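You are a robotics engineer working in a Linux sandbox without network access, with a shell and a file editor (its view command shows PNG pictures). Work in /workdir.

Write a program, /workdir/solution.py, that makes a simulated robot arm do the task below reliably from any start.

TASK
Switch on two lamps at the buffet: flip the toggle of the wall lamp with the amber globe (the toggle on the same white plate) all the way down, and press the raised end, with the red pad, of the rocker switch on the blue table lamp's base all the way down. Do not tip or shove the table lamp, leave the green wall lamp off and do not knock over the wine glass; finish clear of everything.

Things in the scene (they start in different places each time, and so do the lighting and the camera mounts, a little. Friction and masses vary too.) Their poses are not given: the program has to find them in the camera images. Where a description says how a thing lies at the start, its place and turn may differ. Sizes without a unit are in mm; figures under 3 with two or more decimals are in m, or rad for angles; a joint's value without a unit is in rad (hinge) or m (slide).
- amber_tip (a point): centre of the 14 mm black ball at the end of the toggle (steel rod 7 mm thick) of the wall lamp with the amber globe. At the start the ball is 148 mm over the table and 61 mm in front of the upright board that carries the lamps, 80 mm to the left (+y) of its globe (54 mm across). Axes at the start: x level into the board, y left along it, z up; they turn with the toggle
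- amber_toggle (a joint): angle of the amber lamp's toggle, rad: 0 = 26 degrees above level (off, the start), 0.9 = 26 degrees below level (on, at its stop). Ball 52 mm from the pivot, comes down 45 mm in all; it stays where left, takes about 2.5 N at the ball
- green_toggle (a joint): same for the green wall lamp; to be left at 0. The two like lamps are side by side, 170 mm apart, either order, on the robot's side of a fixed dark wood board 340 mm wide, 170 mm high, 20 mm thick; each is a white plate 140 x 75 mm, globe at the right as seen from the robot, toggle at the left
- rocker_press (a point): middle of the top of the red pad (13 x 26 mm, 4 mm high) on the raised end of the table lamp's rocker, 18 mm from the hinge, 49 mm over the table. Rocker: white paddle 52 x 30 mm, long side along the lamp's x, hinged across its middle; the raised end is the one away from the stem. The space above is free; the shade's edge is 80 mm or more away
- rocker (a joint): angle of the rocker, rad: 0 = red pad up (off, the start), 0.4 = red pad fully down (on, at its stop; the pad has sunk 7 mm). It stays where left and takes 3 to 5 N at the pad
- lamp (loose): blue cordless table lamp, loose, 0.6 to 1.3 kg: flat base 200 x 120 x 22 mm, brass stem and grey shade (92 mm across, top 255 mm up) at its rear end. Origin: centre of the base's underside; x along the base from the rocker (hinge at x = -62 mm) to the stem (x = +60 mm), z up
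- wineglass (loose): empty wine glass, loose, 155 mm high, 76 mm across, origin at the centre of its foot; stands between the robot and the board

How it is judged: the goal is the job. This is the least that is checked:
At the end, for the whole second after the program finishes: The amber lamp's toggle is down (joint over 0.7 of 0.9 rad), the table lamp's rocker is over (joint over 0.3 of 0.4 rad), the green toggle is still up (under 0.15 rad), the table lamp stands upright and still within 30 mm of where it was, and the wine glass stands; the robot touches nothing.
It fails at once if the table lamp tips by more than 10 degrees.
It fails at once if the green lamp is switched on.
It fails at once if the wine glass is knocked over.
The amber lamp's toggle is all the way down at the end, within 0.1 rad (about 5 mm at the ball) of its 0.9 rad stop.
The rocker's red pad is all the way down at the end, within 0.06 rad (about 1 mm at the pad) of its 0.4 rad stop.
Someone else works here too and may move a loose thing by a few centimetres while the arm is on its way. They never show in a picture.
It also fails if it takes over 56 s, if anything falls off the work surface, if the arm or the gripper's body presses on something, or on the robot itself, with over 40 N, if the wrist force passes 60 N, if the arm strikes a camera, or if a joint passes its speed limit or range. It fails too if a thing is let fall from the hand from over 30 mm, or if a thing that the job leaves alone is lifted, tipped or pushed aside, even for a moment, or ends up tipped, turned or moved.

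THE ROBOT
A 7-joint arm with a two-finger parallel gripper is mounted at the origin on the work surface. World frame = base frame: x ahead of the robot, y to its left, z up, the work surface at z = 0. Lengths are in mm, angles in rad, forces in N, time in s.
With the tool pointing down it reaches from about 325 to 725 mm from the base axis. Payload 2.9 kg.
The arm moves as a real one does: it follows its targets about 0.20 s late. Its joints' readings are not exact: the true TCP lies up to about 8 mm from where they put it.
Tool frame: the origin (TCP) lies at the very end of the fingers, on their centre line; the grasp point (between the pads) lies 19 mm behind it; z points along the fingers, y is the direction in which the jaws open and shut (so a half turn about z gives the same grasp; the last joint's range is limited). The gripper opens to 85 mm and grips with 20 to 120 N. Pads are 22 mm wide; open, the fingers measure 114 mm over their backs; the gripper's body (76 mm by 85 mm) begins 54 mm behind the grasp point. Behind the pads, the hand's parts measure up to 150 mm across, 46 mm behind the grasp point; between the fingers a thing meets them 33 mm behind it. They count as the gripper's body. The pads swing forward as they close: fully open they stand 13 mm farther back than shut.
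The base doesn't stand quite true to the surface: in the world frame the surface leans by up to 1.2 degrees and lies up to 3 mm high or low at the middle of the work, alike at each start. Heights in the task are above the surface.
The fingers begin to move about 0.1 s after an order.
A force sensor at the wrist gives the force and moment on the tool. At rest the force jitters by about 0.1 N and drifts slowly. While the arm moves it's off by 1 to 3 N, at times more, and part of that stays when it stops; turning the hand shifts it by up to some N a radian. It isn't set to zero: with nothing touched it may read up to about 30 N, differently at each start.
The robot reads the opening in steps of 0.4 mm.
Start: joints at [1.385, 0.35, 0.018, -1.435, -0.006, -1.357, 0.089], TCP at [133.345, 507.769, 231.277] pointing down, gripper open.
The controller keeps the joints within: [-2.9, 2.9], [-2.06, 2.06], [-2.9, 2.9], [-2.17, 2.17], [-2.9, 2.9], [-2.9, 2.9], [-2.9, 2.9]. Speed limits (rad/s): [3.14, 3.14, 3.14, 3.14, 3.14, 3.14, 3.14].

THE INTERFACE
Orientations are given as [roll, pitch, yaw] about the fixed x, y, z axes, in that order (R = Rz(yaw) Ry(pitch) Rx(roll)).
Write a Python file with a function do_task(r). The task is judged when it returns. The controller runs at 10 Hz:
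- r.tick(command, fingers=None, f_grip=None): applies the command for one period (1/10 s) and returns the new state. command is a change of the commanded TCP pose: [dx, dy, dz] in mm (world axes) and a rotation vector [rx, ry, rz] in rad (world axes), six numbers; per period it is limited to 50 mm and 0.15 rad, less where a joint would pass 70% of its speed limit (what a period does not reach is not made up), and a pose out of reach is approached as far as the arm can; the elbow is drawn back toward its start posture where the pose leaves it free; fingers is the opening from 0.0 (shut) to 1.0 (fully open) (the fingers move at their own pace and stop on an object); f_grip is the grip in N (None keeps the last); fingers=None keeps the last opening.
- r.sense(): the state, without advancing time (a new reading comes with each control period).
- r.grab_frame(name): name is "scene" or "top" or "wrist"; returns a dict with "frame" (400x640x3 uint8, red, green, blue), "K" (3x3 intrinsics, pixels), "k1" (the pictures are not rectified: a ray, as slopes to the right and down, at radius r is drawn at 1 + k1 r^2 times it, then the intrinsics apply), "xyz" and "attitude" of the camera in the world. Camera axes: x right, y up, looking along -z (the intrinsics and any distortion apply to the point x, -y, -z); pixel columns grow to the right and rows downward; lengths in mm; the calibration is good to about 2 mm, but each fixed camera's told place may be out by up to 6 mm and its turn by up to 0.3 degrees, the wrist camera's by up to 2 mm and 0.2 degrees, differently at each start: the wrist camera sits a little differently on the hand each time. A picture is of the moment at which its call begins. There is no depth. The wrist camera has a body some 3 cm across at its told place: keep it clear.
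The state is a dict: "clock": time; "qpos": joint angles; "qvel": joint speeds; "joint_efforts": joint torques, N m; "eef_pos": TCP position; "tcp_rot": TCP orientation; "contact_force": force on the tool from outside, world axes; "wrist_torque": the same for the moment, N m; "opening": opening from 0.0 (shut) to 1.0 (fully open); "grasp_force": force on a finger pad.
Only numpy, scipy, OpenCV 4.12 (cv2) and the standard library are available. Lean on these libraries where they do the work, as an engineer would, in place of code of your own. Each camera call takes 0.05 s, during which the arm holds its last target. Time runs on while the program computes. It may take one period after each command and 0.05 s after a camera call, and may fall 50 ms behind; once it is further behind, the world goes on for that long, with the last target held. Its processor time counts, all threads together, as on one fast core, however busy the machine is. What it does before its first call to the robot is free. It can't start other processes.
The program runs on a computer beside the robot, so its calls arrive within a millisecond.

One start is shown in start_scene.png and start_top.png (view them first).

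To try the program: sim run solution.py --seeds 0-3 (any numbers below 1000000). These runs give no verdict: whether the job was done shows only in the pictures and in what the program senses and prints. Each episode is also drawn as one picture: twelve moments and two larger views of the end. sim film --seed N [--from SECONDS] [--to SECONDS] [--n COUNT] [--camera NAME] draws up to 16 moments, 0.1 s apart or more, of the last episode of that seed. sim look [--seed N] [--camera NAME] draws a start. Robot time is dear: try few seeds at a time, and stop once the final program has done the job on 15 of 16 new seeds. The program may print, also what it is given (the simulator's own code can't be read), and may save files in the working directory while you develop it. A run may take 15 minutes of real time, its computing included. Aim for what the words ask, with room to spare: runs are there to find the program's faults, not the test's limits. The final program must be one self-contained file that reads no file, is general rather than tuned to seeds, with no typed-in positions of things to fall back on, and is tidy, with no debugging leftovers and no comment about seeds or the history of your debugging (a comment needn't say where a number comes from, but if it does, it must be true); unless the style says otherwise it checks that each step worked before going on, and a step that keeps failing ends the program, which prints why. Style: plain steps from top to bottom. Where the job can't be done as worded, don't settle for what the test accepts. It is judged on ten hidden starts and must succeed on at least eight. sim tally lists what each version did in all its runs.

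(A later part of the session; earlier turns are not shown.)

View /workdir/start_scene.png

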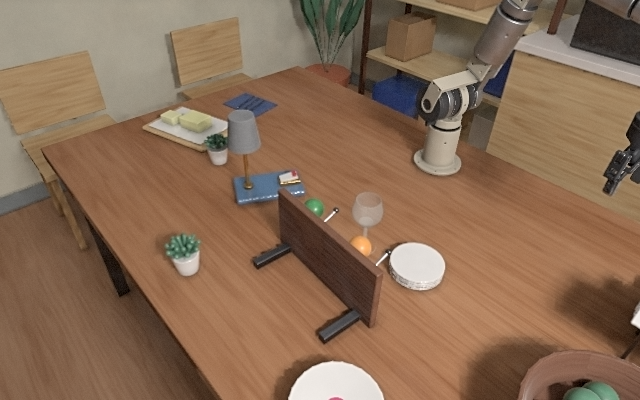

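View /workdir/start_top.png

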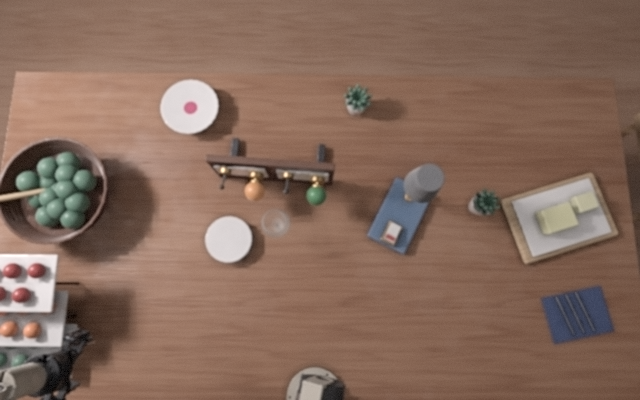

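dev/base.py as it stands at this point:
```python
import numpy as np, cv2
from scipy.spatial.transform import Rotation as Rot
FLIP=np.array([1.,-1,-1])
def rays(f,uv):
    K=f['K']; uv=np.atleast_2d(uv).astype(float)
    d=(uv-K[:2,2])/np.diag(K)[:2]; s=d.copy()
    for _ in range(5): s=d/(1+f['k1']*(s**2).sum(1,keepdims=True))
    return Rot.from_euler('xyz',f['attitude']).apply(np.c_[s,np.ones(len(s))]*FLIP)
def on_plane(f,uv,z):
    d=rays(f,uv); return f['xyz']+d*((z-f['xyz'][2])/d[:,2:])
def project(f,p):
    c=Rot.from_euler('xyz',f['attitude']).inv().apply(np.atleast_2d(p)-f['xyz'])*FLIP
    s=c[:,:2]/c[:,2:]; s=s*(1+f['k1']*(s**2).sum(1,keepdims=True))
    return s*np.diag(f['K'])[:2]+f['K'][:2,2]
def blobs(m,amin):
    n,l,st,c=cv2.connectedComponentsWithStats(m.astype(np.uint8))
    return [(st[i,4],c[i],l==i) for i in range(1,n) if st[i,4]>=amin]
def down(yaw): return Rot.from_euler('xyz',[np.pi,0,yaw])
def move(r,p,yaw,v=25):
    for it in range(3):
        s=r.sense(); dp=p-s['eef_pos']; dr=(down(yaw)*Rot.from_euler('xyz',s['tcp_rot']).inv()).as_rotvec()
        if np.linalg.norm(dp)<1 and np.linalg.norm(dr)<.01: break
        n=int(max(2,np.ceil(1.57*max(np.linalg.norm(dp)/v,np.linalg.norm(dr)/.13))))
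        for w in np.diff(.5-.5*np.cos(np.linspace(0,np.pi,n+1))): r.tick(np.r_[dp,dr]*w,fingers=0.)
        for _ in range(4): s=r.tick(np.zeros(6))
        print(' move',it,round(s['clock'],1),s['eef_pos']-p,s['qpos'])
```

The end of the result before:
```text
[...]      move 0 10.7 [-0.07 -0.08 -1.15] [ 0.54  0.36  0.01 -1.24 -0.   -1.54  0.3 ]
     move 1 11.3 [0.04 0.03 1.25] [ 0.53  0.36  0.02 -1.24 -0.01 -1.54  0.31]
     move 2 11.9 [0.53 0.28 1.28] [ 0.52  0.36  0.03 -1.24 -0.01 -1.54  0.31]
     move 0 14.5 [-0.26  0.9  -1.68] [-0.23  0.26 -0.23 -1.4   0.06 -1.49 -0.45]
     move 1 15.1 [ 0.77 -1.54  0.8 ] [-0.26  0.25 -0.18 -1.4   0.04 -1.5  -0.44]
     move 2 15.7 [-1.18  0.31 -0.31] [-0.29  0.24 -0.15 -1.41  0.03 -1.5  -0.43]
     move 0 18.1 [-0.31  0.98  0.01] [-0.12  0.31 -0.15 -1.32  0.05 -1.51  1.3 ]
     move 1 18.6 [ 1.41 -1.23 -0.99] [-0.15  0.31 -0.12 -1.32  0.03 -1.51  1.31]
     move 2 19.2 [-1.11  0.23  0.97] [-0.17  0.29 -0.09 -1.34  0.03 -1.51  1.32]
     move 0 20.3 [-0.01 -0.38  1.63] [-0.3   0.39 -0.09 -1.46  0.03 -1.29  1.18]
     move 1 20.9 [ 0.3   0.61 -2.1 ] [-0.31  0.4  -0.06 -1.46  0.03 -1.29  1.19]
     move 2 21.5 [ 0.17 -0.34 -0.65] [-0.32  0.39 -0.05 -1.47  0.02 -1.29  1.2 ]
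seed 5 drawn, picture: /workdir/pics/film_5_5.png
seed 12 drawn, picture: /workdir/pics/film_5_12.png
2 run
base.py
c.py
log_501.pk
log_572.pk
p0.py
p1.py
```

```bash
cd /workdir; cat > dev/v.py <<'E'
import pickle,sys,numpy as np,cv2
sys.path.insert(0,'dev'); from base import *
np.set_printoptions(precision=2,suppress=True)
cols=[]
for n in (572,501):
    L=pickle.load(open(f'dev/log_{n}.pk','rb')); W=[f for f in L if f['name']=='wrist']
    for f in W:
        s=f['state'];R=Rot.from_euler('xyz',s['tcp_rot']); print(R.inv().apply(f['xyz']-s['eef_pos']),(R.inv()*Rot.from_euler('xyz',f['attitude'])).as_euler('xyz',degrees=True), project(f,s['eef_pos']))
    cols.append(np.vstack([f['frame'][...,::-1] for f in W]))
m=np.hstack(cols); cv2.imwrite('m.png',m[:1200]); cv2.imwrite('m2.png',m[1200:])
E
python3 dev/v.py
```

View /workdir/m.png

View /workdir/m2.png

View /workdir/pics/film_5_5.png

```text
[  67.87   -9.73 -142.88] [164.45   0.04  89.93] [[342.56 269.78]]
[  67.83   -9.65 -142.64] [164.43   0.06  89.93] [[342.28 269.78]]
[  67.71   -9.56 -142.96] [164.44   0.05  89.93] [[342.08 269.27]]
[  67.89   -9.96 -142.8 ] [164.44   0.05  89.88] [[342.9  269.85]]
[  68.1    -9.29 -142.97] [164.45   0.04  89.98] [[341.55 270.18]]
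[  68.11   -9.56 -142.89] [164.44   0.04  89.98] [[342.2  270.27]]
[  67.8    -9.61 -142.94] [164.45   0.05  89.94] [[342.2  269.52]]
[  67.83   -9.62 -142.71] [164.42   0.05  89.94] [[342.22 269.67]]
[  67.7    -9.58 -142.97] [164.44   0.04  89.93] [[342.15 269.25]]
[  67.81   -9.58 -142.96] [164.45   0.05  89.93] [[342.1  269.55]]
[  67.79   -9.66 -142.96] [164.45   0.04  89.94] [[342.39 269.5 ]]
[  67.81   -9.66 -142.62] [164.43   0.07  89.94] [[342.21 269.8 ]]
```

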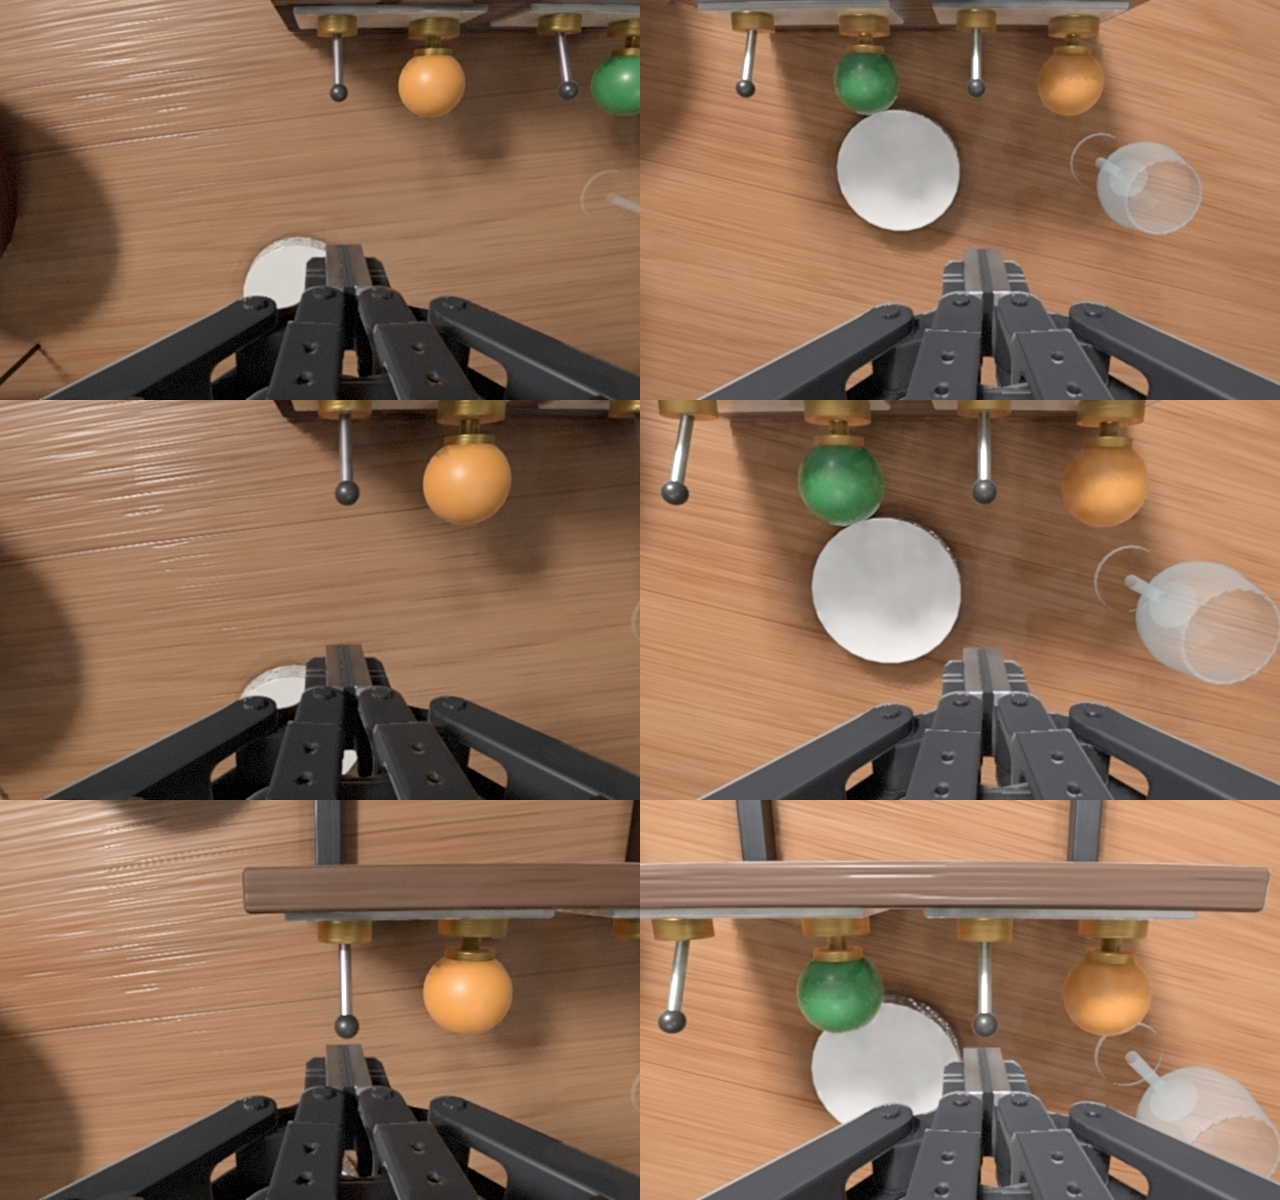

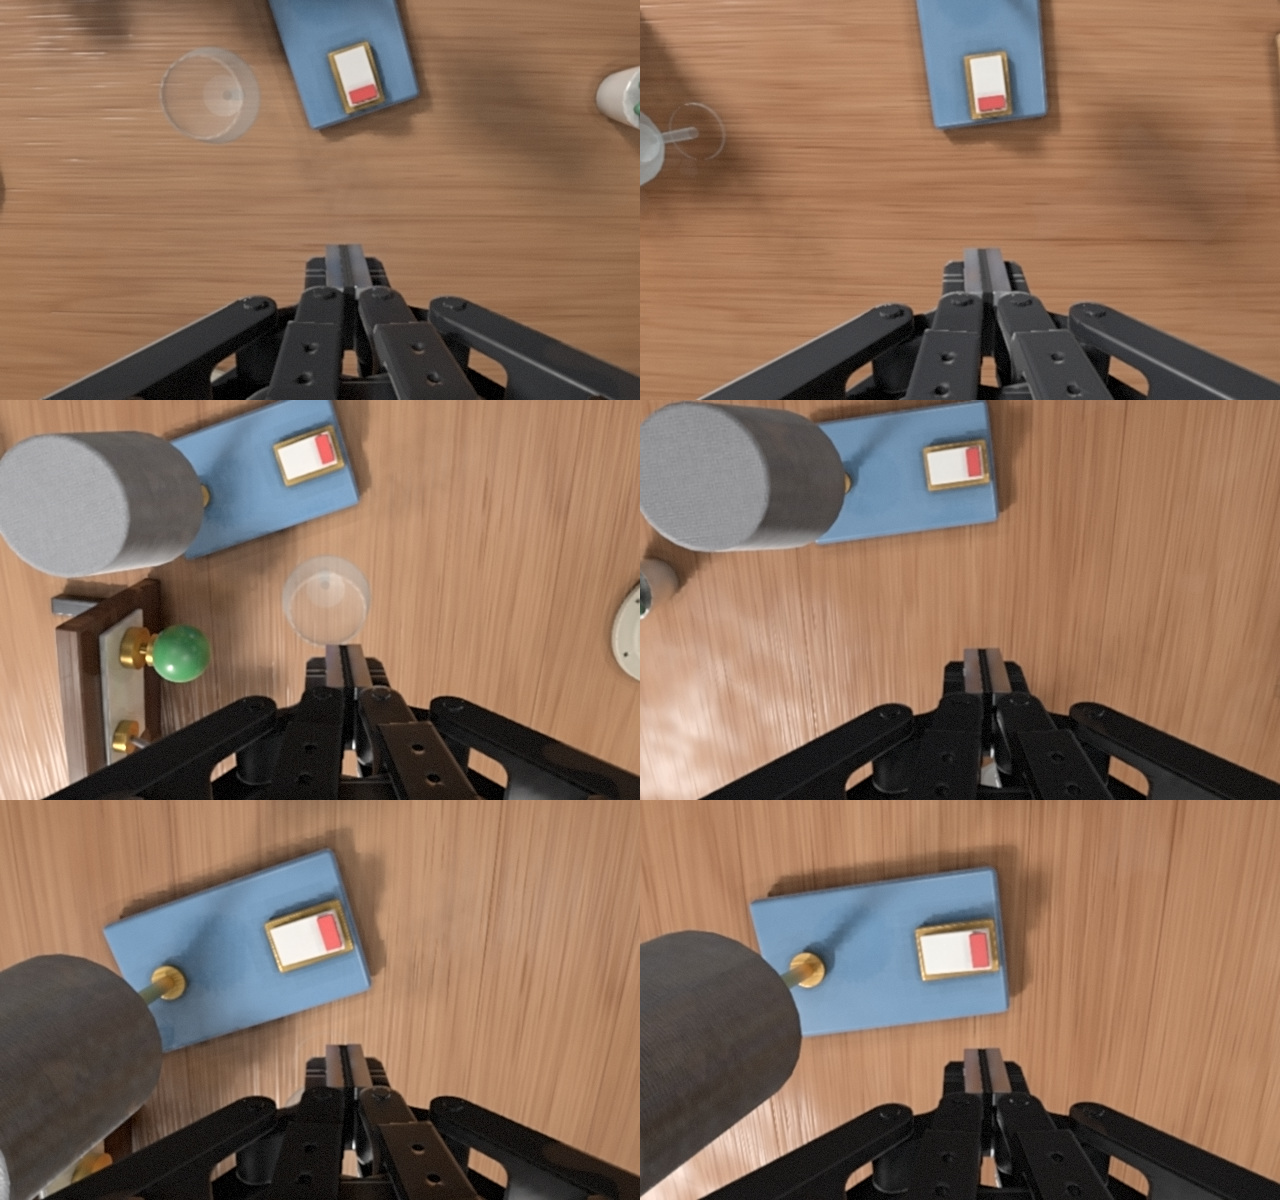

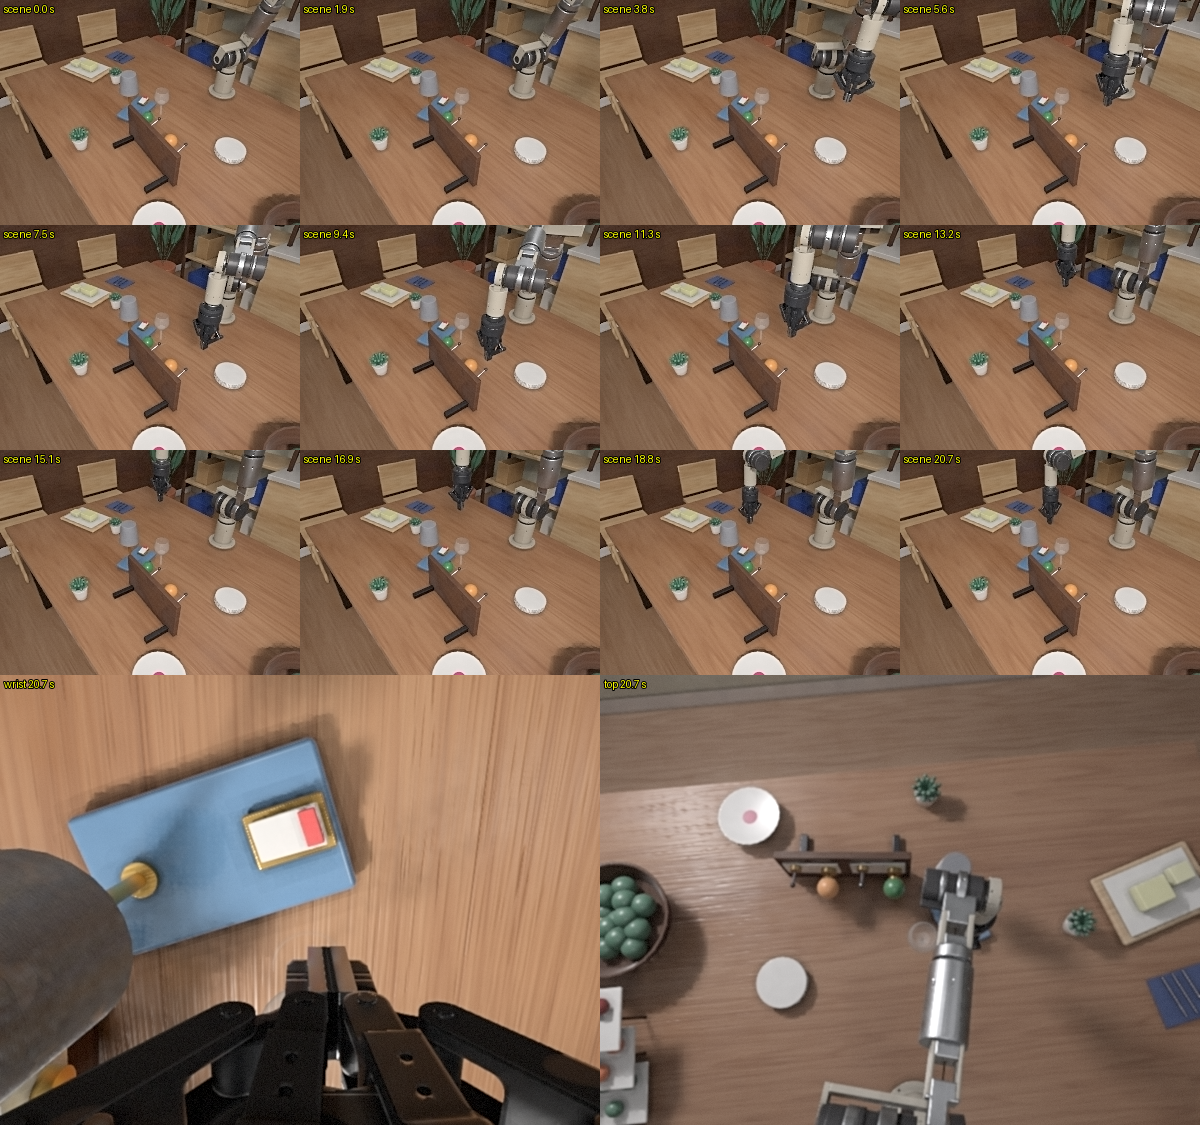

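```bash
cd /workdir; cat > solution.py <<'E'
"""Switch on the amber wall lamp and the blue table lamp with the shut fingertips.

The top camera gives rough places. Each switch is then measured from two wrist
camera views, pushed straight down until the wrist feels its stop, and measured
again to confirm that it went over. Units: mm, rad, N, s.
"""
import cv2
import numpy as np
from scipy.spatial.transform import Rotation

# The things
GLOBE_Z, GLOBE_RADIUS, GLOBE_SPACING, GLOBE_TO_BALL = 125.0, 27.0, 170.0, 80.0
BALL_Z, BALL_RADIUS, BALL_TRAVEL, BALL_TO_BOARD = 148.0, 7.0, 45.0, 61.0
BOARD_WIDTH, BOARD_THICKNESS = 340.0, 20.0
PAD_Z, PAD_AREA, PAD_TRAVEL, PAD_TO_STEM = 49.0, 13.0 * 26.0, 7.0, 140.0
SHADE_RADIUS, GLASS_RADIUS, BOWL_Z, PLANT_Z = 46.0, 38.0, 130.0, 90.0

# The hand; its outline from above is a set of discs (tool x, tool y, radius)
CAMERA_AHEAD, CAMERA_ASIDE = 68.0, -10.0
HAND_OUTLINE = np.array([[0, 0, 45], [0, 50, 25], [0, -50, 25], [CAMERA_AHEAD, CAMERA_ASIDE, 22]])

# The motion
TRAVEL_Z = 310.0      # fingertips over the shade, the tallest thing on the way
OVERLOOK_Z = 230.0    # fingertips over the board and the glass
STOP_FORCE = 12.0     # well over what either switch takes
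LAST_START = 42.0     # no time for a further try after this
TRIES = 4

UP = np.array([0.0, 0.0, 1.0])
CAMERA_AXES = np.array([1.0, -1.0, -1.0])


class Failed(Exception):
    """A step did not work."""


def heading(yaw):
    return np.array([np.cos(yaw), np.sin(yaw), 0.0])


def at_height(point, z):
    return np.array([point[0], point[1], z])


# ---------------------------------------------------------------- pictures

class PlanView:
    """A camera picture redrawn as a square map of the level plane through `centre`."""

    def __init__(self, shot, centre, half_width, step):
        self.eye, self.step = np.array(shot["xyz"], float), step
        self.corner = centre - [half_width, half_width, 0]
        size = int(2 * half_width / step) + 1
        self.points = np.zeros((size, size, 3), np.float32)
        self.points[..., 1], self.points[..., 0] = np.mgrid[:size, :size] * step
        self.points += self.corner
        axes = Rotation.from_euler("xyz", shot["attitude"]).as_matrix() * CAMERA_AXES
        local = (self.points - self.eye) @ axes
        slopes = local[..., :2] / local[..., 2:]
        slopes *= 1 + shot["k1"] * (slopes ** 2).sum(axis=2, keepdims=True)
        K = np.asarray(shot["K"])
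        pixels = (slopes * np.diag(K)[:2] + K[:2, 2]).astype(np.float32)
        image = cv2.remap(shot["frame"], pixels, None, cv2.INTER_LINEAR)
        self.red, self.green, self.blue = cv2.split(image.astype(np.float32))

    def point(self, column, row):
        return self.corner + [column * self.step, row * self.step, 0]

    def peak(self, score):
        """The highest value of a score map, and its place in the world."""
        _, best, _, place = cv2.minMaxLoc(score)
        return best, self.point(*place)

    def smooth(self, layer, sigma):
        return cv2.GaussianBlur(layer, (0, 0), sigma / self.step)

    def disc(self, radius):
        size = 2 * int(radius / self.step) + 1
        return cv2.getStructuringElement(cv2.MORPH_ELLIPSE, (size, size))

    def distance_to(self, point):
        return np.linalg.norm(self.points[..., :2] - point[:2], axis=2)

    def blobs(self, mask, least_area):
        """Outlines of the mask's patches that cover at least `least_area` square mm."""
        outlines, _ = cv2.findContours(mask.astype(np.uint8), cv2.RETR_EXTERNAL, cv2.CHAIN_APPROX_NONE)
        return [o for o in outlines if cv2.contourArea(o) * self.step ** 2 >= least_area]

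    def centroid(self, shape):
        m = cv2.moments(shape)
        return self.point(m["m10"] / m["m00"], m["m01"] / m["m00"])


def table_map(shot, z):
    """The part of the table that lies within reach ahead of the robot."""
    view = PlanView(shot, np.array([500.0, 0.0, z]), 480, 3.0)
    view.in_reach = (view.distance_to(np.zeros(2)) < 740) & (view.points[..., 0] > 250)
    return view


def find_globes(shot):
    """The amber and the green globe: the best pair of round patches at the right spacing."""
    view = table_map(shot, GLOBE_Z)
    greenness = view.smooth(view.green - np.maximum(view.red, view.blue), 10) * view.in_reach
    warmth = view.smooth(view.red - view.blue, 8)
    warmth -= view.smooth(warmth, 30)
    pairs = []
    for _ in range(3):
        green_score, green = view.peak(greenness)
        distance = view.distance_to(green)
        amber_score, amber = view.peak(warmth * (abs(distance - GLOBE_SPACING) < 15))
        pairs.append((min(green_score, amber_score), amber, green))
        greenness[distance < 2 * GLOBE_RADIUS] = 0
    score, amber, green = max(pairs, key=lambda pair: pair[0])
    if score < 6:
        raise Failed("the two globes are not in the top picture")
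    return amber, green


def find_table_lamp(shot):
    """Rough place of the red pad (the reddest spot on a blue base) and the lamp's yaw."""
    view = table_map(shot, PAD_Z)
    redness = view.smooth(view.red - 2 * view.green + view.blue, 3)
    found = []
    for base in view.blobs((view.blue > 1.25 * view.red + 5) & view.in_reach, 6000):
        inside = np.zeros(redness.shape, np.uint8)
        cv2.fillConvexPoly(inside, cv2.convexHull(base), 1)
        score, pad = view.peak(redness * cv2.dilate(inside, view.disc(8)))
        along = view.centroid(inside) - pad
        found.append((score, pad, np.arctan2(along[1], along[0])))
    if not found:
        raise Failed("the blue table lamp is not in the top picture")
    return max(found, key=lambda lamp: lamp[0])[1:]


def find_glass(shot):
    """The glass's bowl: a disc of its size through which the wood looks washed out."""
    view = table_map(shot, BOWL_Z)
    colour = (view.red - view.blue) / (view.red + 1)
    colour /= np.median(colour[view.in_reach])
    wood = (colour > 0.25) & (colour < 1.3)
    washed_out = np.where(wood, np.clip(1 - colour, 0, 0.4), 0).astype(np.float32)
    pattern = np.pad(view.disc(GLASS_RADIUS), 4).astype(np.float32)
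    margin = len(pattern) // 2
    match = np.pad(cv2.matchTemplate(washed_out, pattern, cv2.TM_CCOEFF_NORMED), margin)
    return view.peak(match * view.in_reach)


def find_plants(shot):
    """Discs (x, y, radius) round the green things on the table."""
    view = table_map(shot, PLANT_Z)
    discs = []
    for outline in view.blobs(view.smooth(view.green - view.red, 5) > 0, 1000):
        centre, radius = cv2.minEnclosingCircle(outline)
        discs.append([*view.point(*centre)[:2], radius * view.step])
    return discs


def sight_ball(shot, guess):
    """The line of sight (camera, point on it) to the black ball near `guess`."""
    view = PlanView(shot, guess, 36, 0.3)
    no_glints = cv2.morphologyEx(view.red, cv2.MORPH_OPEN, view.disc(3))
    pattern = 1 - np.pad(view.disc(BALL_RADIUS), 10).astype(np.float32)
    match = cv2.matchTemplate(np.log(no_glints + 20), pattern, cv2.TM_CCOEFF_NORMED)
    score, ball = view.peak(np.pad(match, len(pattern) // 2))
    if score < 0.6:
        raise Failed("the toggle's ball is not where it should be")
    return view.eye, ball


def sight_pad(shot, guess):
    """The line of sight to the red pad near `guess`, and the lamp's yaw."""
    view = PlanView(shot, guess, 80, 0.5)
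    red = (view.red - 2 * view.green + view.blue > 0.35 * view.red) & (view.red > 50)
    pads = view.blobs(red, 0.6 * PAD_AREA)
    base = (view.blue > 1.25 * view.red + 5).astype(np.uint8)
    if len(pads) != 1 or not base.any():
        raise Failed("the red pad is not where it should be")
    pad = view.centroid(pads[0])
    m = cv2.moments(pads[0])
    yaw = 0.5 * np.arctan2(2 * m["mu11"], m["mu20"] - m["mu02"]) + np.pi / 2
    if heading(yaw) @ (view.centroid(base) - pad) < 0:
        yaw -= np.pi
    return (view.eye, pad), yaw


def triangulate(*sights):
    """The point where the lines of sight meet."""
    eyes = np.array([eye for eye, _ in sights])
    rays = np.array([point - eye for eye, point in sights])
    rays /= np.linalg.norm(rays, axis=1, keepdims=True)
    across = np.eye(3) - rays[:, :, None] * rays[:, None, :]
    point = np.linalg.solve(across.sum(axis=0), np.einsum("nij,nj->i", across, eyes))
    if np.linalg.norm(np.einsum("nij,nj->ni", across, point - eyes), axis=1).max() > 2.0:
        raise Failed("the two views disagree, so the thing has moved")
    return point


# ---------------------------------------------------------------- motion

class Arm:
    """Moves the shut hand, pointing down, and keeps track of the commanded pose."""

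    def __init__(self, r):
        self.r = r
        state = r.sense()
        self.place = np.array(state["eef_pos"], float)
        self.turn = Rotation.from_euler("xyz", state["tcp_rot"])
        self.yaw = state["tcp_rot"][2]

    def step(self, shift=(0, 0, 0), turn=(0, 0, 0)):
        self.place = self.place + shift
        self.turn = Rotation.from_rotvec(turn) * self.turn
        return self.r.tick([*shift, *turn], fingers=0.0, f_grip=60)

    def wait(self, periods):
        return [self.step() for _ in range(periods)]

    def glide(self, place, yaw=None):
        """A straight move with a smooth start and stop."""
        yaw = self.yaw if yaw is None else yaw
        shift, spin = place - self.place, yaw - self.yaw
        level = (Rotation.from_euler("xyz", [np.pi, 0, self.yaw]) * self.turn.inv()).as_rotvec()
        distance = np.linalg.norm(shift)
        periods = int(np.ceil(max(distance / 22, 0.8 * np.sqrt(distance), abs(spin) / 0.08, 2)))
        for share in np.diff(0.5 - 0.5 * np.cos(np.linspace(0, np.pi, periods + 1))):
            self.step(share * shift, share * (spin * UP + level))
        self.yaw = yaw

    def move(self, place, yaw=None):
        """Glide, come to rest and check that the hand has arrived."""
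        self.glide(place, yaw)
        for _ in range(3):
            reached = np.array(self.wait(4)[-1]["eef_pos"])
            if np.linalg.norm(reached - place) < 5:
                return
            self.place = reached
            self.glide(place)
        raise Failed(f"the hand does not reach {np.round(place)}")

    def rise(self, z):
        if self.place[2] < z - 1:
            self.glide(at_height(self.place, z))

    def photo(self, place, yaw=None):
        self.move(place, yaw)
        return self.r.grab_frame("wrist")

    def push_down(self, stop_z):
        """Descend until the wrist feels a stop, which is expected near `stop_z`."""
        free = np.mean([state["contact_force"] for state in self.wait(3)], axis=0)
        while self.place[2] > stop_z - 15:
            state = self.step(-UP * np.clip((self.place[2] - stop_z - 4) / 4, 0.6, 4.0))
            if np.linalg.norm(state["contact_force"] - free) > STOP_FORCE:
                self.wait(2)
                return
        raise Failed("the fingers met no stop")


def camera_over(point, yaw, z):
    """The TCP place at height z that puts the wrist camera straight over `point`."""
    return at_height(point, z) - CAMERA_AHEAD * heading(yaw)


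def roomiest_yaw(pad, lamp_yaw, obstacles):
    """The hand's yaw at the pad that keeps it and its camera clearest of the things around."""
    stem = pad + PAD_TO_STEM * heading(lamp_yaw)
    discs = np.array([*obstacles, [stem[0], stem[1], SHADE_RADIUS]])

    def room(yaw):
        parts = pad + np.outer(HAND_OUTLINE[:, 0], heading(yaw)) \
            + np.outer(HAND_OUTLINE[:, 1], heading(yaw - np.pi / 2))
        gaps = np.linalg.norm(parts[:, None, :2] - discs[:, :2], axis=2)
        return (gaps - HAND_OUTLINE[:, 2:] - discs[:, 2]).min()

    # With room to spare, square to the lamp is best: the fingertips then match the pad.
    yaws = np.arctan2(pad[1], pad[0]) + np.linspace(-2.5, 2.5, 101)
    return max(yaws, key=lambda yaw: min(room(yaw), 60) - 4 * abs(yaw - lamp_yaw + np.pi / 2))


# ---------------------------------------------------------------- the job

def flip_toggle(arm, rough, board_yaw):
    # Measure the ball from straight above and from where the push starts.
    overlook = camera_over(rough, board_yaw, OVERLOOK_Z)
    arm.glide(at_height(overlook, arm.place[2]), board_yaw)
    above = sight_ball(arm.photo(overlook), rough)
    hover = at_height(above[1], BALL_Z + 65)
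    ball = triangulate(above, sight_ball(arm.photo(hover), above[1]))
    if not BALL_Z - BALL_TRAVEL - 15 < ball[2] < BALL_Z + 15:
        raise Failed("the ball is not at a toggle's height")

    # Push it to its stop; it swings 5 mm out from the board on the way.
    arm.move(ball - 3 * heading(board_yaw) + 22 * UP)
    down_z = max(ball[2] - BALL_TRAVEL, BALL_Z - BALL_TRAVEL - 15)
    arm.push_down(down_z + BALL_RADIUS)

    # Measure it again from the same two places.
    arm.rise(hover[2])
    slanted = sight_ball(arm.photo(hover), at_height(ball, down_z))
    after = triangulate(slanted, sight_ball(arm.photo(overlook), slanted[1]))
    return ball[2], after[2]


def press_rocker(arm, lamp, obstacles):
    # Find the pad from straight above; the lamp may have been moved since the last look.
    yaw = roomiest_yaw(lamp["pad"], lamp["yaw"], obstacles)
    overlook = camera_over(lamp["pad"], yaw, TRAVEL_Z)
    above, lamp["yaw"] = sight_pad(arm.photo(overlook, yaw), lamp["pad"])
    lamp["pad"] = above[1]

    # Come down over it in two stages, making sure that it has stayed put.
    arm.glide(at_height(lamp["pad"], TRAVEL_Z), roomiest_yaw(lamp["pad"], lamp["yaw"], obstacles))
    for z in (OVERLOOK_Z - 30, PAD_Z + 50):
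        hover = at_height(lamp["pad"], z)
        slanted, lamp["yaw"] = sight_pad(arm.photo(hover), lamp["pad"])
        if np.linalg.norm(slanted[1] - lamp["pad"]) > 9:
            lamp["pad"] = slanted[1]
            raise Failed("the table lamp has been moved")
    pad = triangulate(above, slanted)

    # Press it to its stop.
    arm.move(pad - 1.5 * heading(lamp["yaw"]) + 12 * UP)
    arm.push_down(pad[2] - PAD_TRAVEL)

    # Measure it again from the same two places.
    arm.rise(hover[2])
    slanted, _ = sight_pad(arm.photo(hover), pad)
    arm.rise(TRAVEL_Z)
    above, _ = sight_pad(arm.photo(overlook, yaw), pad)
    return pad[2], triangulate(above, slanted)[2]


def switch_over(arm, name, travel, tolerance, attempt):
    """Repeat `attempt` (which returns heights before and after) until the switch is down."""
    start_z = -np.inf
    for _ in range(TRIES):
        try:
            before, after = attempt()
            start_z = max(start_z, before)
            if start_z - after < travel - tolerance:
                raise Failed(f"it came down only {start_z - after:.1f} of {travel:.0f} mm")
            print(f"{name}: at its stop, {start_z - after:.1f} mm down")
            return
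        except Failed as reason:
            print(f"{name}: {reason}")
        finally:
            arm.rise(TRAVEL_Z)
        if arm.r.sense()["clock"] > LAST_START:
            break
    raise Failed(f"the {name} could not be switched")


def do_task(r):
    arm = Arm(r)
    try:
        # 1. Survey the table from the top camera while the arm is out of the way.
        shot = r.grab_frame("top")
        amber, green = find_globes(shot)
        left = (amber - green) / np.linalg.norm(amber - green) * np.sign(amber[1] - green[1])
        board_yaw = np.arctan2(-left[0], left[1])
        ball = at_height(amber + GLOBE_TO_BALL * left, BALL_Z)
        lamp = dict(zip(("pad", "yaw"), find_table_lamp(shot)))

        # 2. Note, as discs, what the hand must keep clear of at the table lamp.
        _, glass = find_glass(shot)
        board = (amber + green + GLOBE_TO_BALL * left) / 2 \
            + (BALL_TO_BOARD + BOARD_THICKNESS / 2) * heading(board_yaw)
        obstacles = [[*(board + along * left)[:2], BOARD_THICKNESS]
                     for along in np.linspace(-BOARD_WIDTH / 2, BOARD_WIDTH / 2, 12)]
        obstacles += [[*amber[:2], GLOBE_RADIUS], [*green[:2], GLOBE_RADIUS], [*glass[:2], GLASS_RADIUS]]
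        obstacles += find_plants(shot)

        # 3. Flip the amber lamp's toggle.
        arm.rise(TRAVEL_Z)
        switch_over(arm, "amber toggle", BALL_TRAVEL, 5.0, lambda: flip_toggle(arm, ball, board_yaw))

        # 4. Press the table lamp's rocker.
        switch_over(arm, "rocker", PAD_TRAVEL, 2.5, lambda: press_rocker(arm, lamp, obstacles))
        print("Both lamps are on.")
    except Failed as reason:
        print(f"Stopped: {reason}")

    # 5. Finish at rest, above everything.
    arm.wait(4)
E
cat > dev/off.py <<'E'
import sys,pickle,time,numpy as np,cv2
sys.path[:0]=['.','dev']; import solution as S; from base import project
np.set_printoptions(precision=1,suppress=True)
for n in (572,501):
    L=pickle.load(open(f'dev/log_{n}.pk','rb')); T=[f for f in L if f['name']=='top']; W=[f for f in L if f['name']=='wrist']
    t=time.time(); a,g=S.find_globes(T[0]); pad,y=S.find_table_lamp(T[0]); print(a,g,pad,y,S.find_glass(T[0]),np.array(S.find_plants(T[0])),time.time()-t)
    u=(a-g)/np.linalg.norm(a-g)*np.sign(a[1]-g[1]); b=S.at_height(a+80*u,148)
    t=time.time(); s=[S.sight_ball(f,b) for f in W[:3]]; print(b,[x[1] for x in s],S.triangulate(s[0],s[2]),S.triangulate(s[1],s[2]),time.time()-t)
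    t=time.time(); s=[S.sight_pad(f,pad) for f in W[3:]]; print([(x[0][1],round(x[1],2)) for x in s],time.time()-t)
f=dict(T[0]); tiles=[]
for i in list(range(1,9))+list(range(11,47)):
    im=cv2.imread(f'pics/look_{i}.png'); f['frame']=im[...,::-1].copy()
    a,g=S.find_globes(f); pad,y=S.find_table_lamp(f); sc,gl=S.find_glass(f); print(i,round(sc,2),end='; ')
    P=lambda p:tuple(project(f,p)[0].round().astype(int).tolist())
    cv2.circle(im,P(a),3,(0,0,0),-1);cv2.circle(im,P(g),3,(255,255,255),-1);cv2.circle(im,P(gl),17,(0,255,255),1);cv2.line(im,P(pad),P(pad+80*S.heading(y)),(0,255,0),1)
    for p in S.find_plants(f): cv2.circle(im,P([p[0],p[1],90]),int(p[2]/2.7),(255,0,255),1)
    tiles.append(im[100:300,130:510])
cv2.imwrite('m.png',np.vstack([np.hstack(tiles[i:i+4]) for i in range(0,44,4)]))
E
python3 dev/off.py
```

```text
[578. 165. 125.] [551.   0. 125.] [ 422. -186.   49.] 0.4603789768439476 (0.8436716198921204, array([422., -60., 130.])) [[ 562.1   -0.9   29.6]
 [ 828.6 -118.5   34.4]
 [ 595.1 -165.1   27.6]
 [ 482.  -151.6  100.9]
 [ 422.  -465.9   33.2]] 0.05817461013793945
[590.9 243.9 148. ] [array([580.4, 240.9, 148. ]), array([580.4, 241.2, 148. ]), array([582.5, 241.5, 148. ])] [580.4 241.  142.1] [580.4 241.1 142.1] 0.021450042724609375
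[(array([ 421.9, -191. ,   49. ]), np.float64(0.29)), (array([ 420.6, -193. ,   49. ]), np.float64(0.32)), (array([ 420.6, -194.1,   49. ]), np.float64(0.33))] 0.02352762222290039
[503. 162. 125.] [461. 321. 125.] [ 473. -243.   49.] 0.2938444104220014 (0.5510676503181458, array([521., 381., 130.])) [[ 468.7  331.5   27.8]
 [ 830.4 -116.9   32.7]
 [ 534.5 -217.5  101.1]] 0.055216073989868164
Traceback (most recent call last):
  File "/workdir/dev/off.py", line 8, in <module>
    t=time.time(); s=[S.sight_ball(f,b) for f in W[:3]]; print(b,[x[1] for x in s],S.triangulate(s[0],s[2]),S.triangulate(s[1],s[2]),time.time()-t)
                      ~~~~~~~~~~~~^^^^^
  File "/workdir/solution.py", line 167, in sight_ball
    raise Failed("the toggle's ball is not where it should be")
solution.Failed: the toggle's ball is not where it should be
```

```bash
cd /workdir; sed -i 's/view.smooth(view.green - view.red, 5) > 0, 1000/view.smooth(view.green - np.maximum(view.red, view.blue), 5) > 0, 1000/' solution.py
cat > dev/o2.py <<'E'
import sys,pickle,time,numpy as np,cv2
sys.path[:0]=['.','dev']; import solution as S
rows=[]
for n in (572,501):
    L=pickle.load(open(f'dev/log_{n}.pk','rb')); T=[f for f in L if f['name']=='top']; W=[f for f in L if f['name']=='wrist']
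    a,g=S.find_globes(T[0]);u=(a-g)/np.linalg.norm(a-g)*np.sign(a[1]-g[1]); b=S.at_height(a+80*u,148)
    row=[]
    for f in W[:3]:
        v=S.PlanView(f,b,36,.3); row.append(np.dstack([v.blue,v.green,v.red]))
        o=cv2.morphologyEx(v.red, cv2.MORPH_OPEN, v.disc(3)); row.append(np.dstack([o]*3))
        print(row[-2][120,90:150:5].astype(int).tolist())
    rows.append(np.hstack(row))
    v=S.table_map(T[0],130); c=(v.red-v.blue)/(v.red+1); c/=np.median(c[v.in_reach]); cv2.imwrite(f'dev/c{n}.png',cv2.resize(c*180,None,fx=2,fy=2))
m=np.vstack(rows); c=np.hstack([cv2.imread(f'dev/c{n}.png') for n in (572,501)])
cv2.imwrite('m.png',np.vstack([m,np.pad(c,((0,0),(0,m.shape[1]-c.shape[1]),(0,0)))]))
E
python3 dev/o2.py
```

View /workdir/m.png

```text
[[158, 161, 165], [103, 108, 114], [58, 66, 77], [87, 99, 118], [98, 110, 135], [95, 108, 134], [95, 109, 136], [91, 106, 133], [94, 111, 139], [96, 113, 142], [89, 107, 137], [84, 103, 132]]
[[167, 171, 174], [94, 98, 101], [56, 62, 71], [101, 110, 128], [112, 123, 146], [109, 120, 145], [106, 118, 142], [101, 115, 140], [96, 111, 138], [87, 104, 131], [78, 95, 123], [66, 83, 109]]
[[106, 109, 112], [181, 185, 188], [125, 129, 133], [67, 72, 78], [51, 59, 71], [99, 110, 132], [106, 119, 145], [105, 120, 147], [104, 120, 150], [105, 124, 155], [108, 128, 160], [100, 122, 155]]
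[[57, 80, 113], [54, 76, 107], [60, 79, 106], [68, 83, 103], [54, 64, 78], [51, 59, 67], [58, 64, 71], [76, 81, 88], [77, 84, 93], [91, 101, 112], [103, 113, 125], [121, 130, 140]]
[[58, 82, 117], [60, 84, 118], [62, 84, 116], [69, 87, 111], [57, 69, 83], [55, 63, 71], [66, 72, 78], [76, 81, 87], [86, 92, 100], [102, 112, 124], [95, 106, 118], [116, 125, 133]]
[[60, 80, 110], [56, 76, 107], [60, 81, 111], [48, 67, 96], [79, 93, 114], [76, 84, 96], [71, 76, 83], [84, 88, 92], [91, 94, 98], [95, 99, 103], [93, 98, 105], [118, 125, 133]]
[ WARN:0@0.210] global loadsave.cpp:1063 imwrite_ Unsupported depth image for selected encoder is fallbacked to CV_8U.
```

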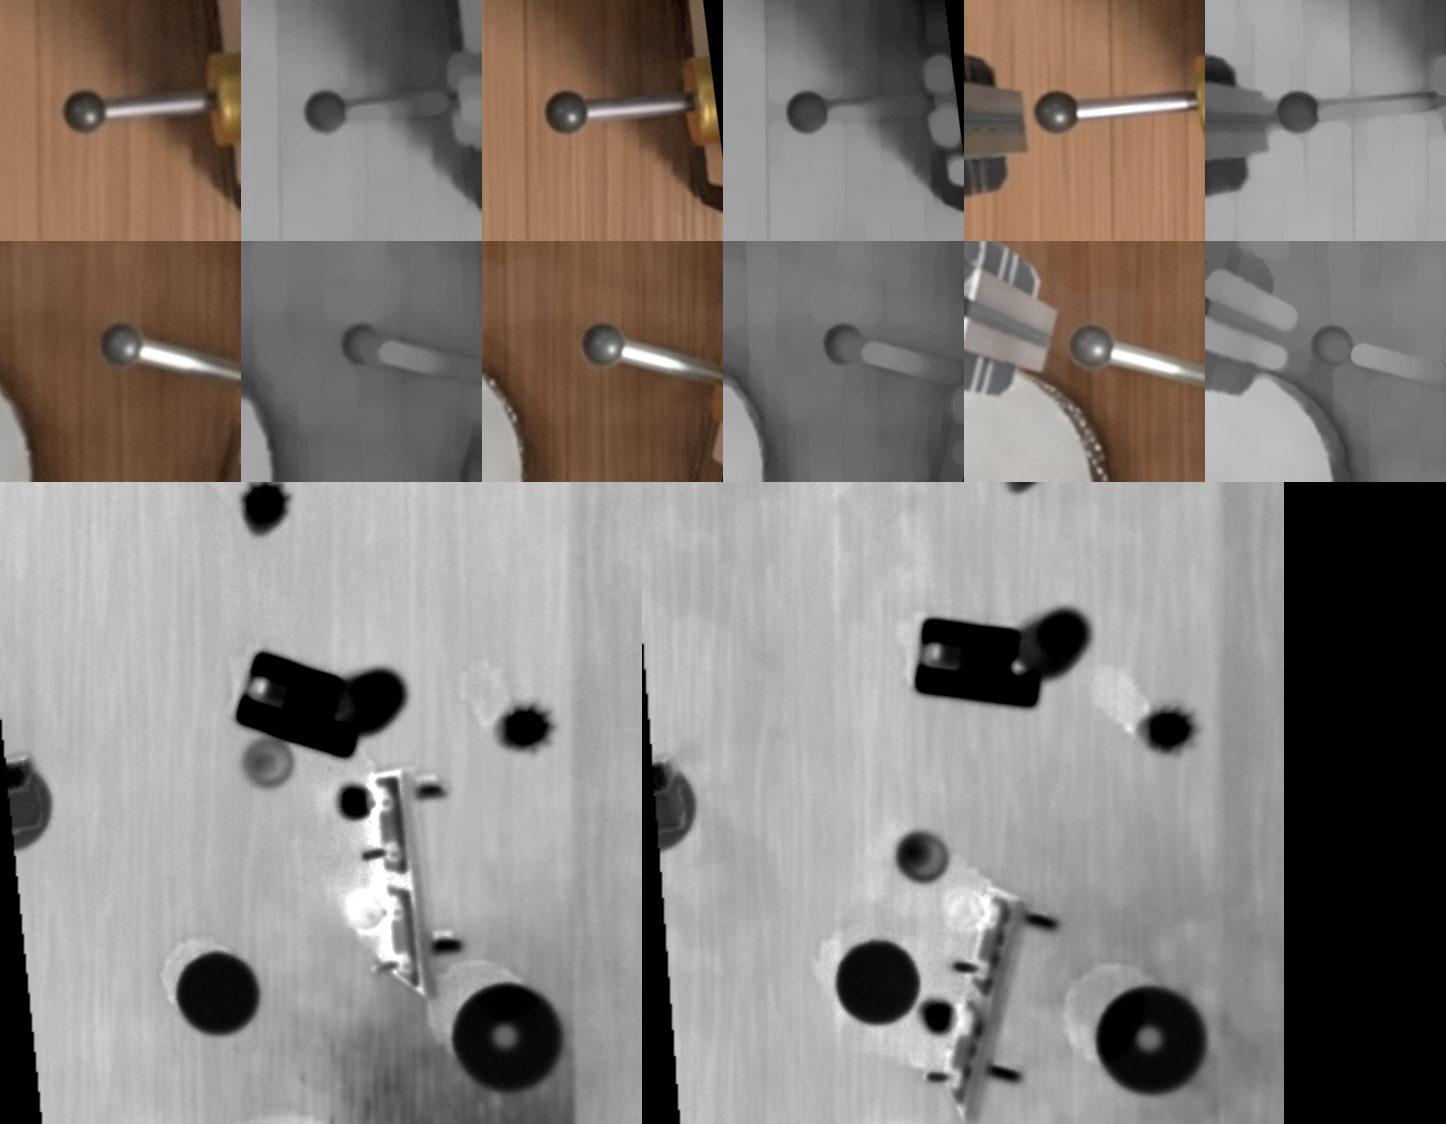

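```bash
cd /workdir; python3 - <<'E'
s=open('solution.py').read()
a=s.index("    colour = (view.red - view.blue) / (view.red + 1)"); b=s.index("def find_plants")
s=s[:a]+'''    colour = (view.red - view.green) / (view.red + 1)
    colour /= np.median(colour[view.in_reach])
    see_through = view.smooth(colour, 12) > 0.15
    pattern = 1 - np.pad(view.disc(GLASS_RADIUS), 4).astype(np.float32)
    return view.peak(view.match(np.clip(colour, 0.6, 1.1), pattern) * see_through * view.in_reach)


'''+s[b:]
s=s.replace('''    no_glints = cv2.morphologyEx(view.red, cv2.MORPH_OPEN, view.disc(3))
''','''    backdrop = np.maximum(3 * view.red - 2 * view.blue, 1)   # high on wood and on white
    no_glints = cv2.morphologyEx(backdrop, cv2.MORPH_OPEN, view.disc(3.5))
''').replace('''    match = cv2.matchTemplate(np.log(no_glints + 20), pattern, cv2.TM_CCOEFF_NORMED)
    score, ball = view.peak(np.pad(match, len(pattern) // 2))
''','''    score, ball = view.peak(view.match(np.log(no_glints + 20), pattern))
''').replace('''    def distance_to(''','''    def match(self, layer, pattern):
        return np.pad(cv2.matchTemplate(layer, pattern, cv2.TM_CCOEFF_NORMED), len(pattern) // 2)

    def distance_to(''')
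open('solution.py','w').write(s)
E
sed -i 's/^np.set_print.*/&\n_p=S.PlanView.peak\ndef pk(s,x):\n    o=_p(s,x)\n    if s.step<.4: print("ballscore",round(o[0],2))\n    return o\nS.PlanView.peak=pk/' dev/off.py; python3 dev/off.py
```

View /workdir/m.png

```text
[578. 165. 125.] [551.   0. 125.] [ 422. -186.   49.] 0.4603789768439476 (0.7005794644355774, array([419., -57., 130.])) [[ 562.1   -0.9   29.6]
 [ 829.  -117.    34.2]
 [ 422.  -465.9   33.1]] 0.05509805679321289
ballscore 0.85
ballscore 0.84
ballscore 0.81
[590.9 243.9 148. ] [array([580.7, 241.2, 148. ]), array([580.7, 241.2, 148. ]), array([582.8, 241.5, 148. ])] [580.7 241.2 142. ] [580.7 241.1 142. ] 0.022162914276123047
[(array([ 421.9, -191. ,   49. ]), np.float64(0.29)), (array([ 420.6, -193. ,   49. ]), np.float64(0.32)), (array([ 420.6, -194.1,   49. ]), np.float64(0.33))] 0.02411198616027832
[503. 162. 125.] [461. 321. 125.] [ 473. -243.   49.] 0.2938444104220014 (0.8551166653633118, array([437.,  81., 130.])) [[ 468.7  331.5   27.8]
 [ 830.6 -115.5   32.4]] 0.04998207092285156
ballscore 0.86
ballscore 0.86
ballscore 0.88
[482.6 239.3 148. ] [array([483.2, 234.5, 148. ]), array([483.2, 234.5, 148. ]), array([484.7, 235.1, 148. ])] [483.2 234.4 143.4] [483.2 234.4 143.3] 0.021545886993408203
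[(array([ 471. , -248.8,   49. ]), np.float64(0.13)), (array([ 471.8, -251.2,   49. ]), np.float64(0.12)), (array([ 471.6, -251.9,   49. ]), np.float64(0.13))] 0.021852493286132812
1 0.86; 2 0.89; 3 0.84; 4 0.88; 
Traceback (most recent call last):
  File "/workdir/dev/off.py", line 19, in <module>
    a,g=S.find_globes(f); pad,y=S.find_table_lamp(f); sc,gl=S.find_glass(f); print(i,round(sc,2),end='; ')
                                ~~~~~~~~~~~~~~~~~^^^
  File "/workdir/solution.py", line 135, in find_table_lamp
    raise Failed("the blue table lamp is not in the top picture")
solution.Failed: the blue table lamp is not in the top picture
```

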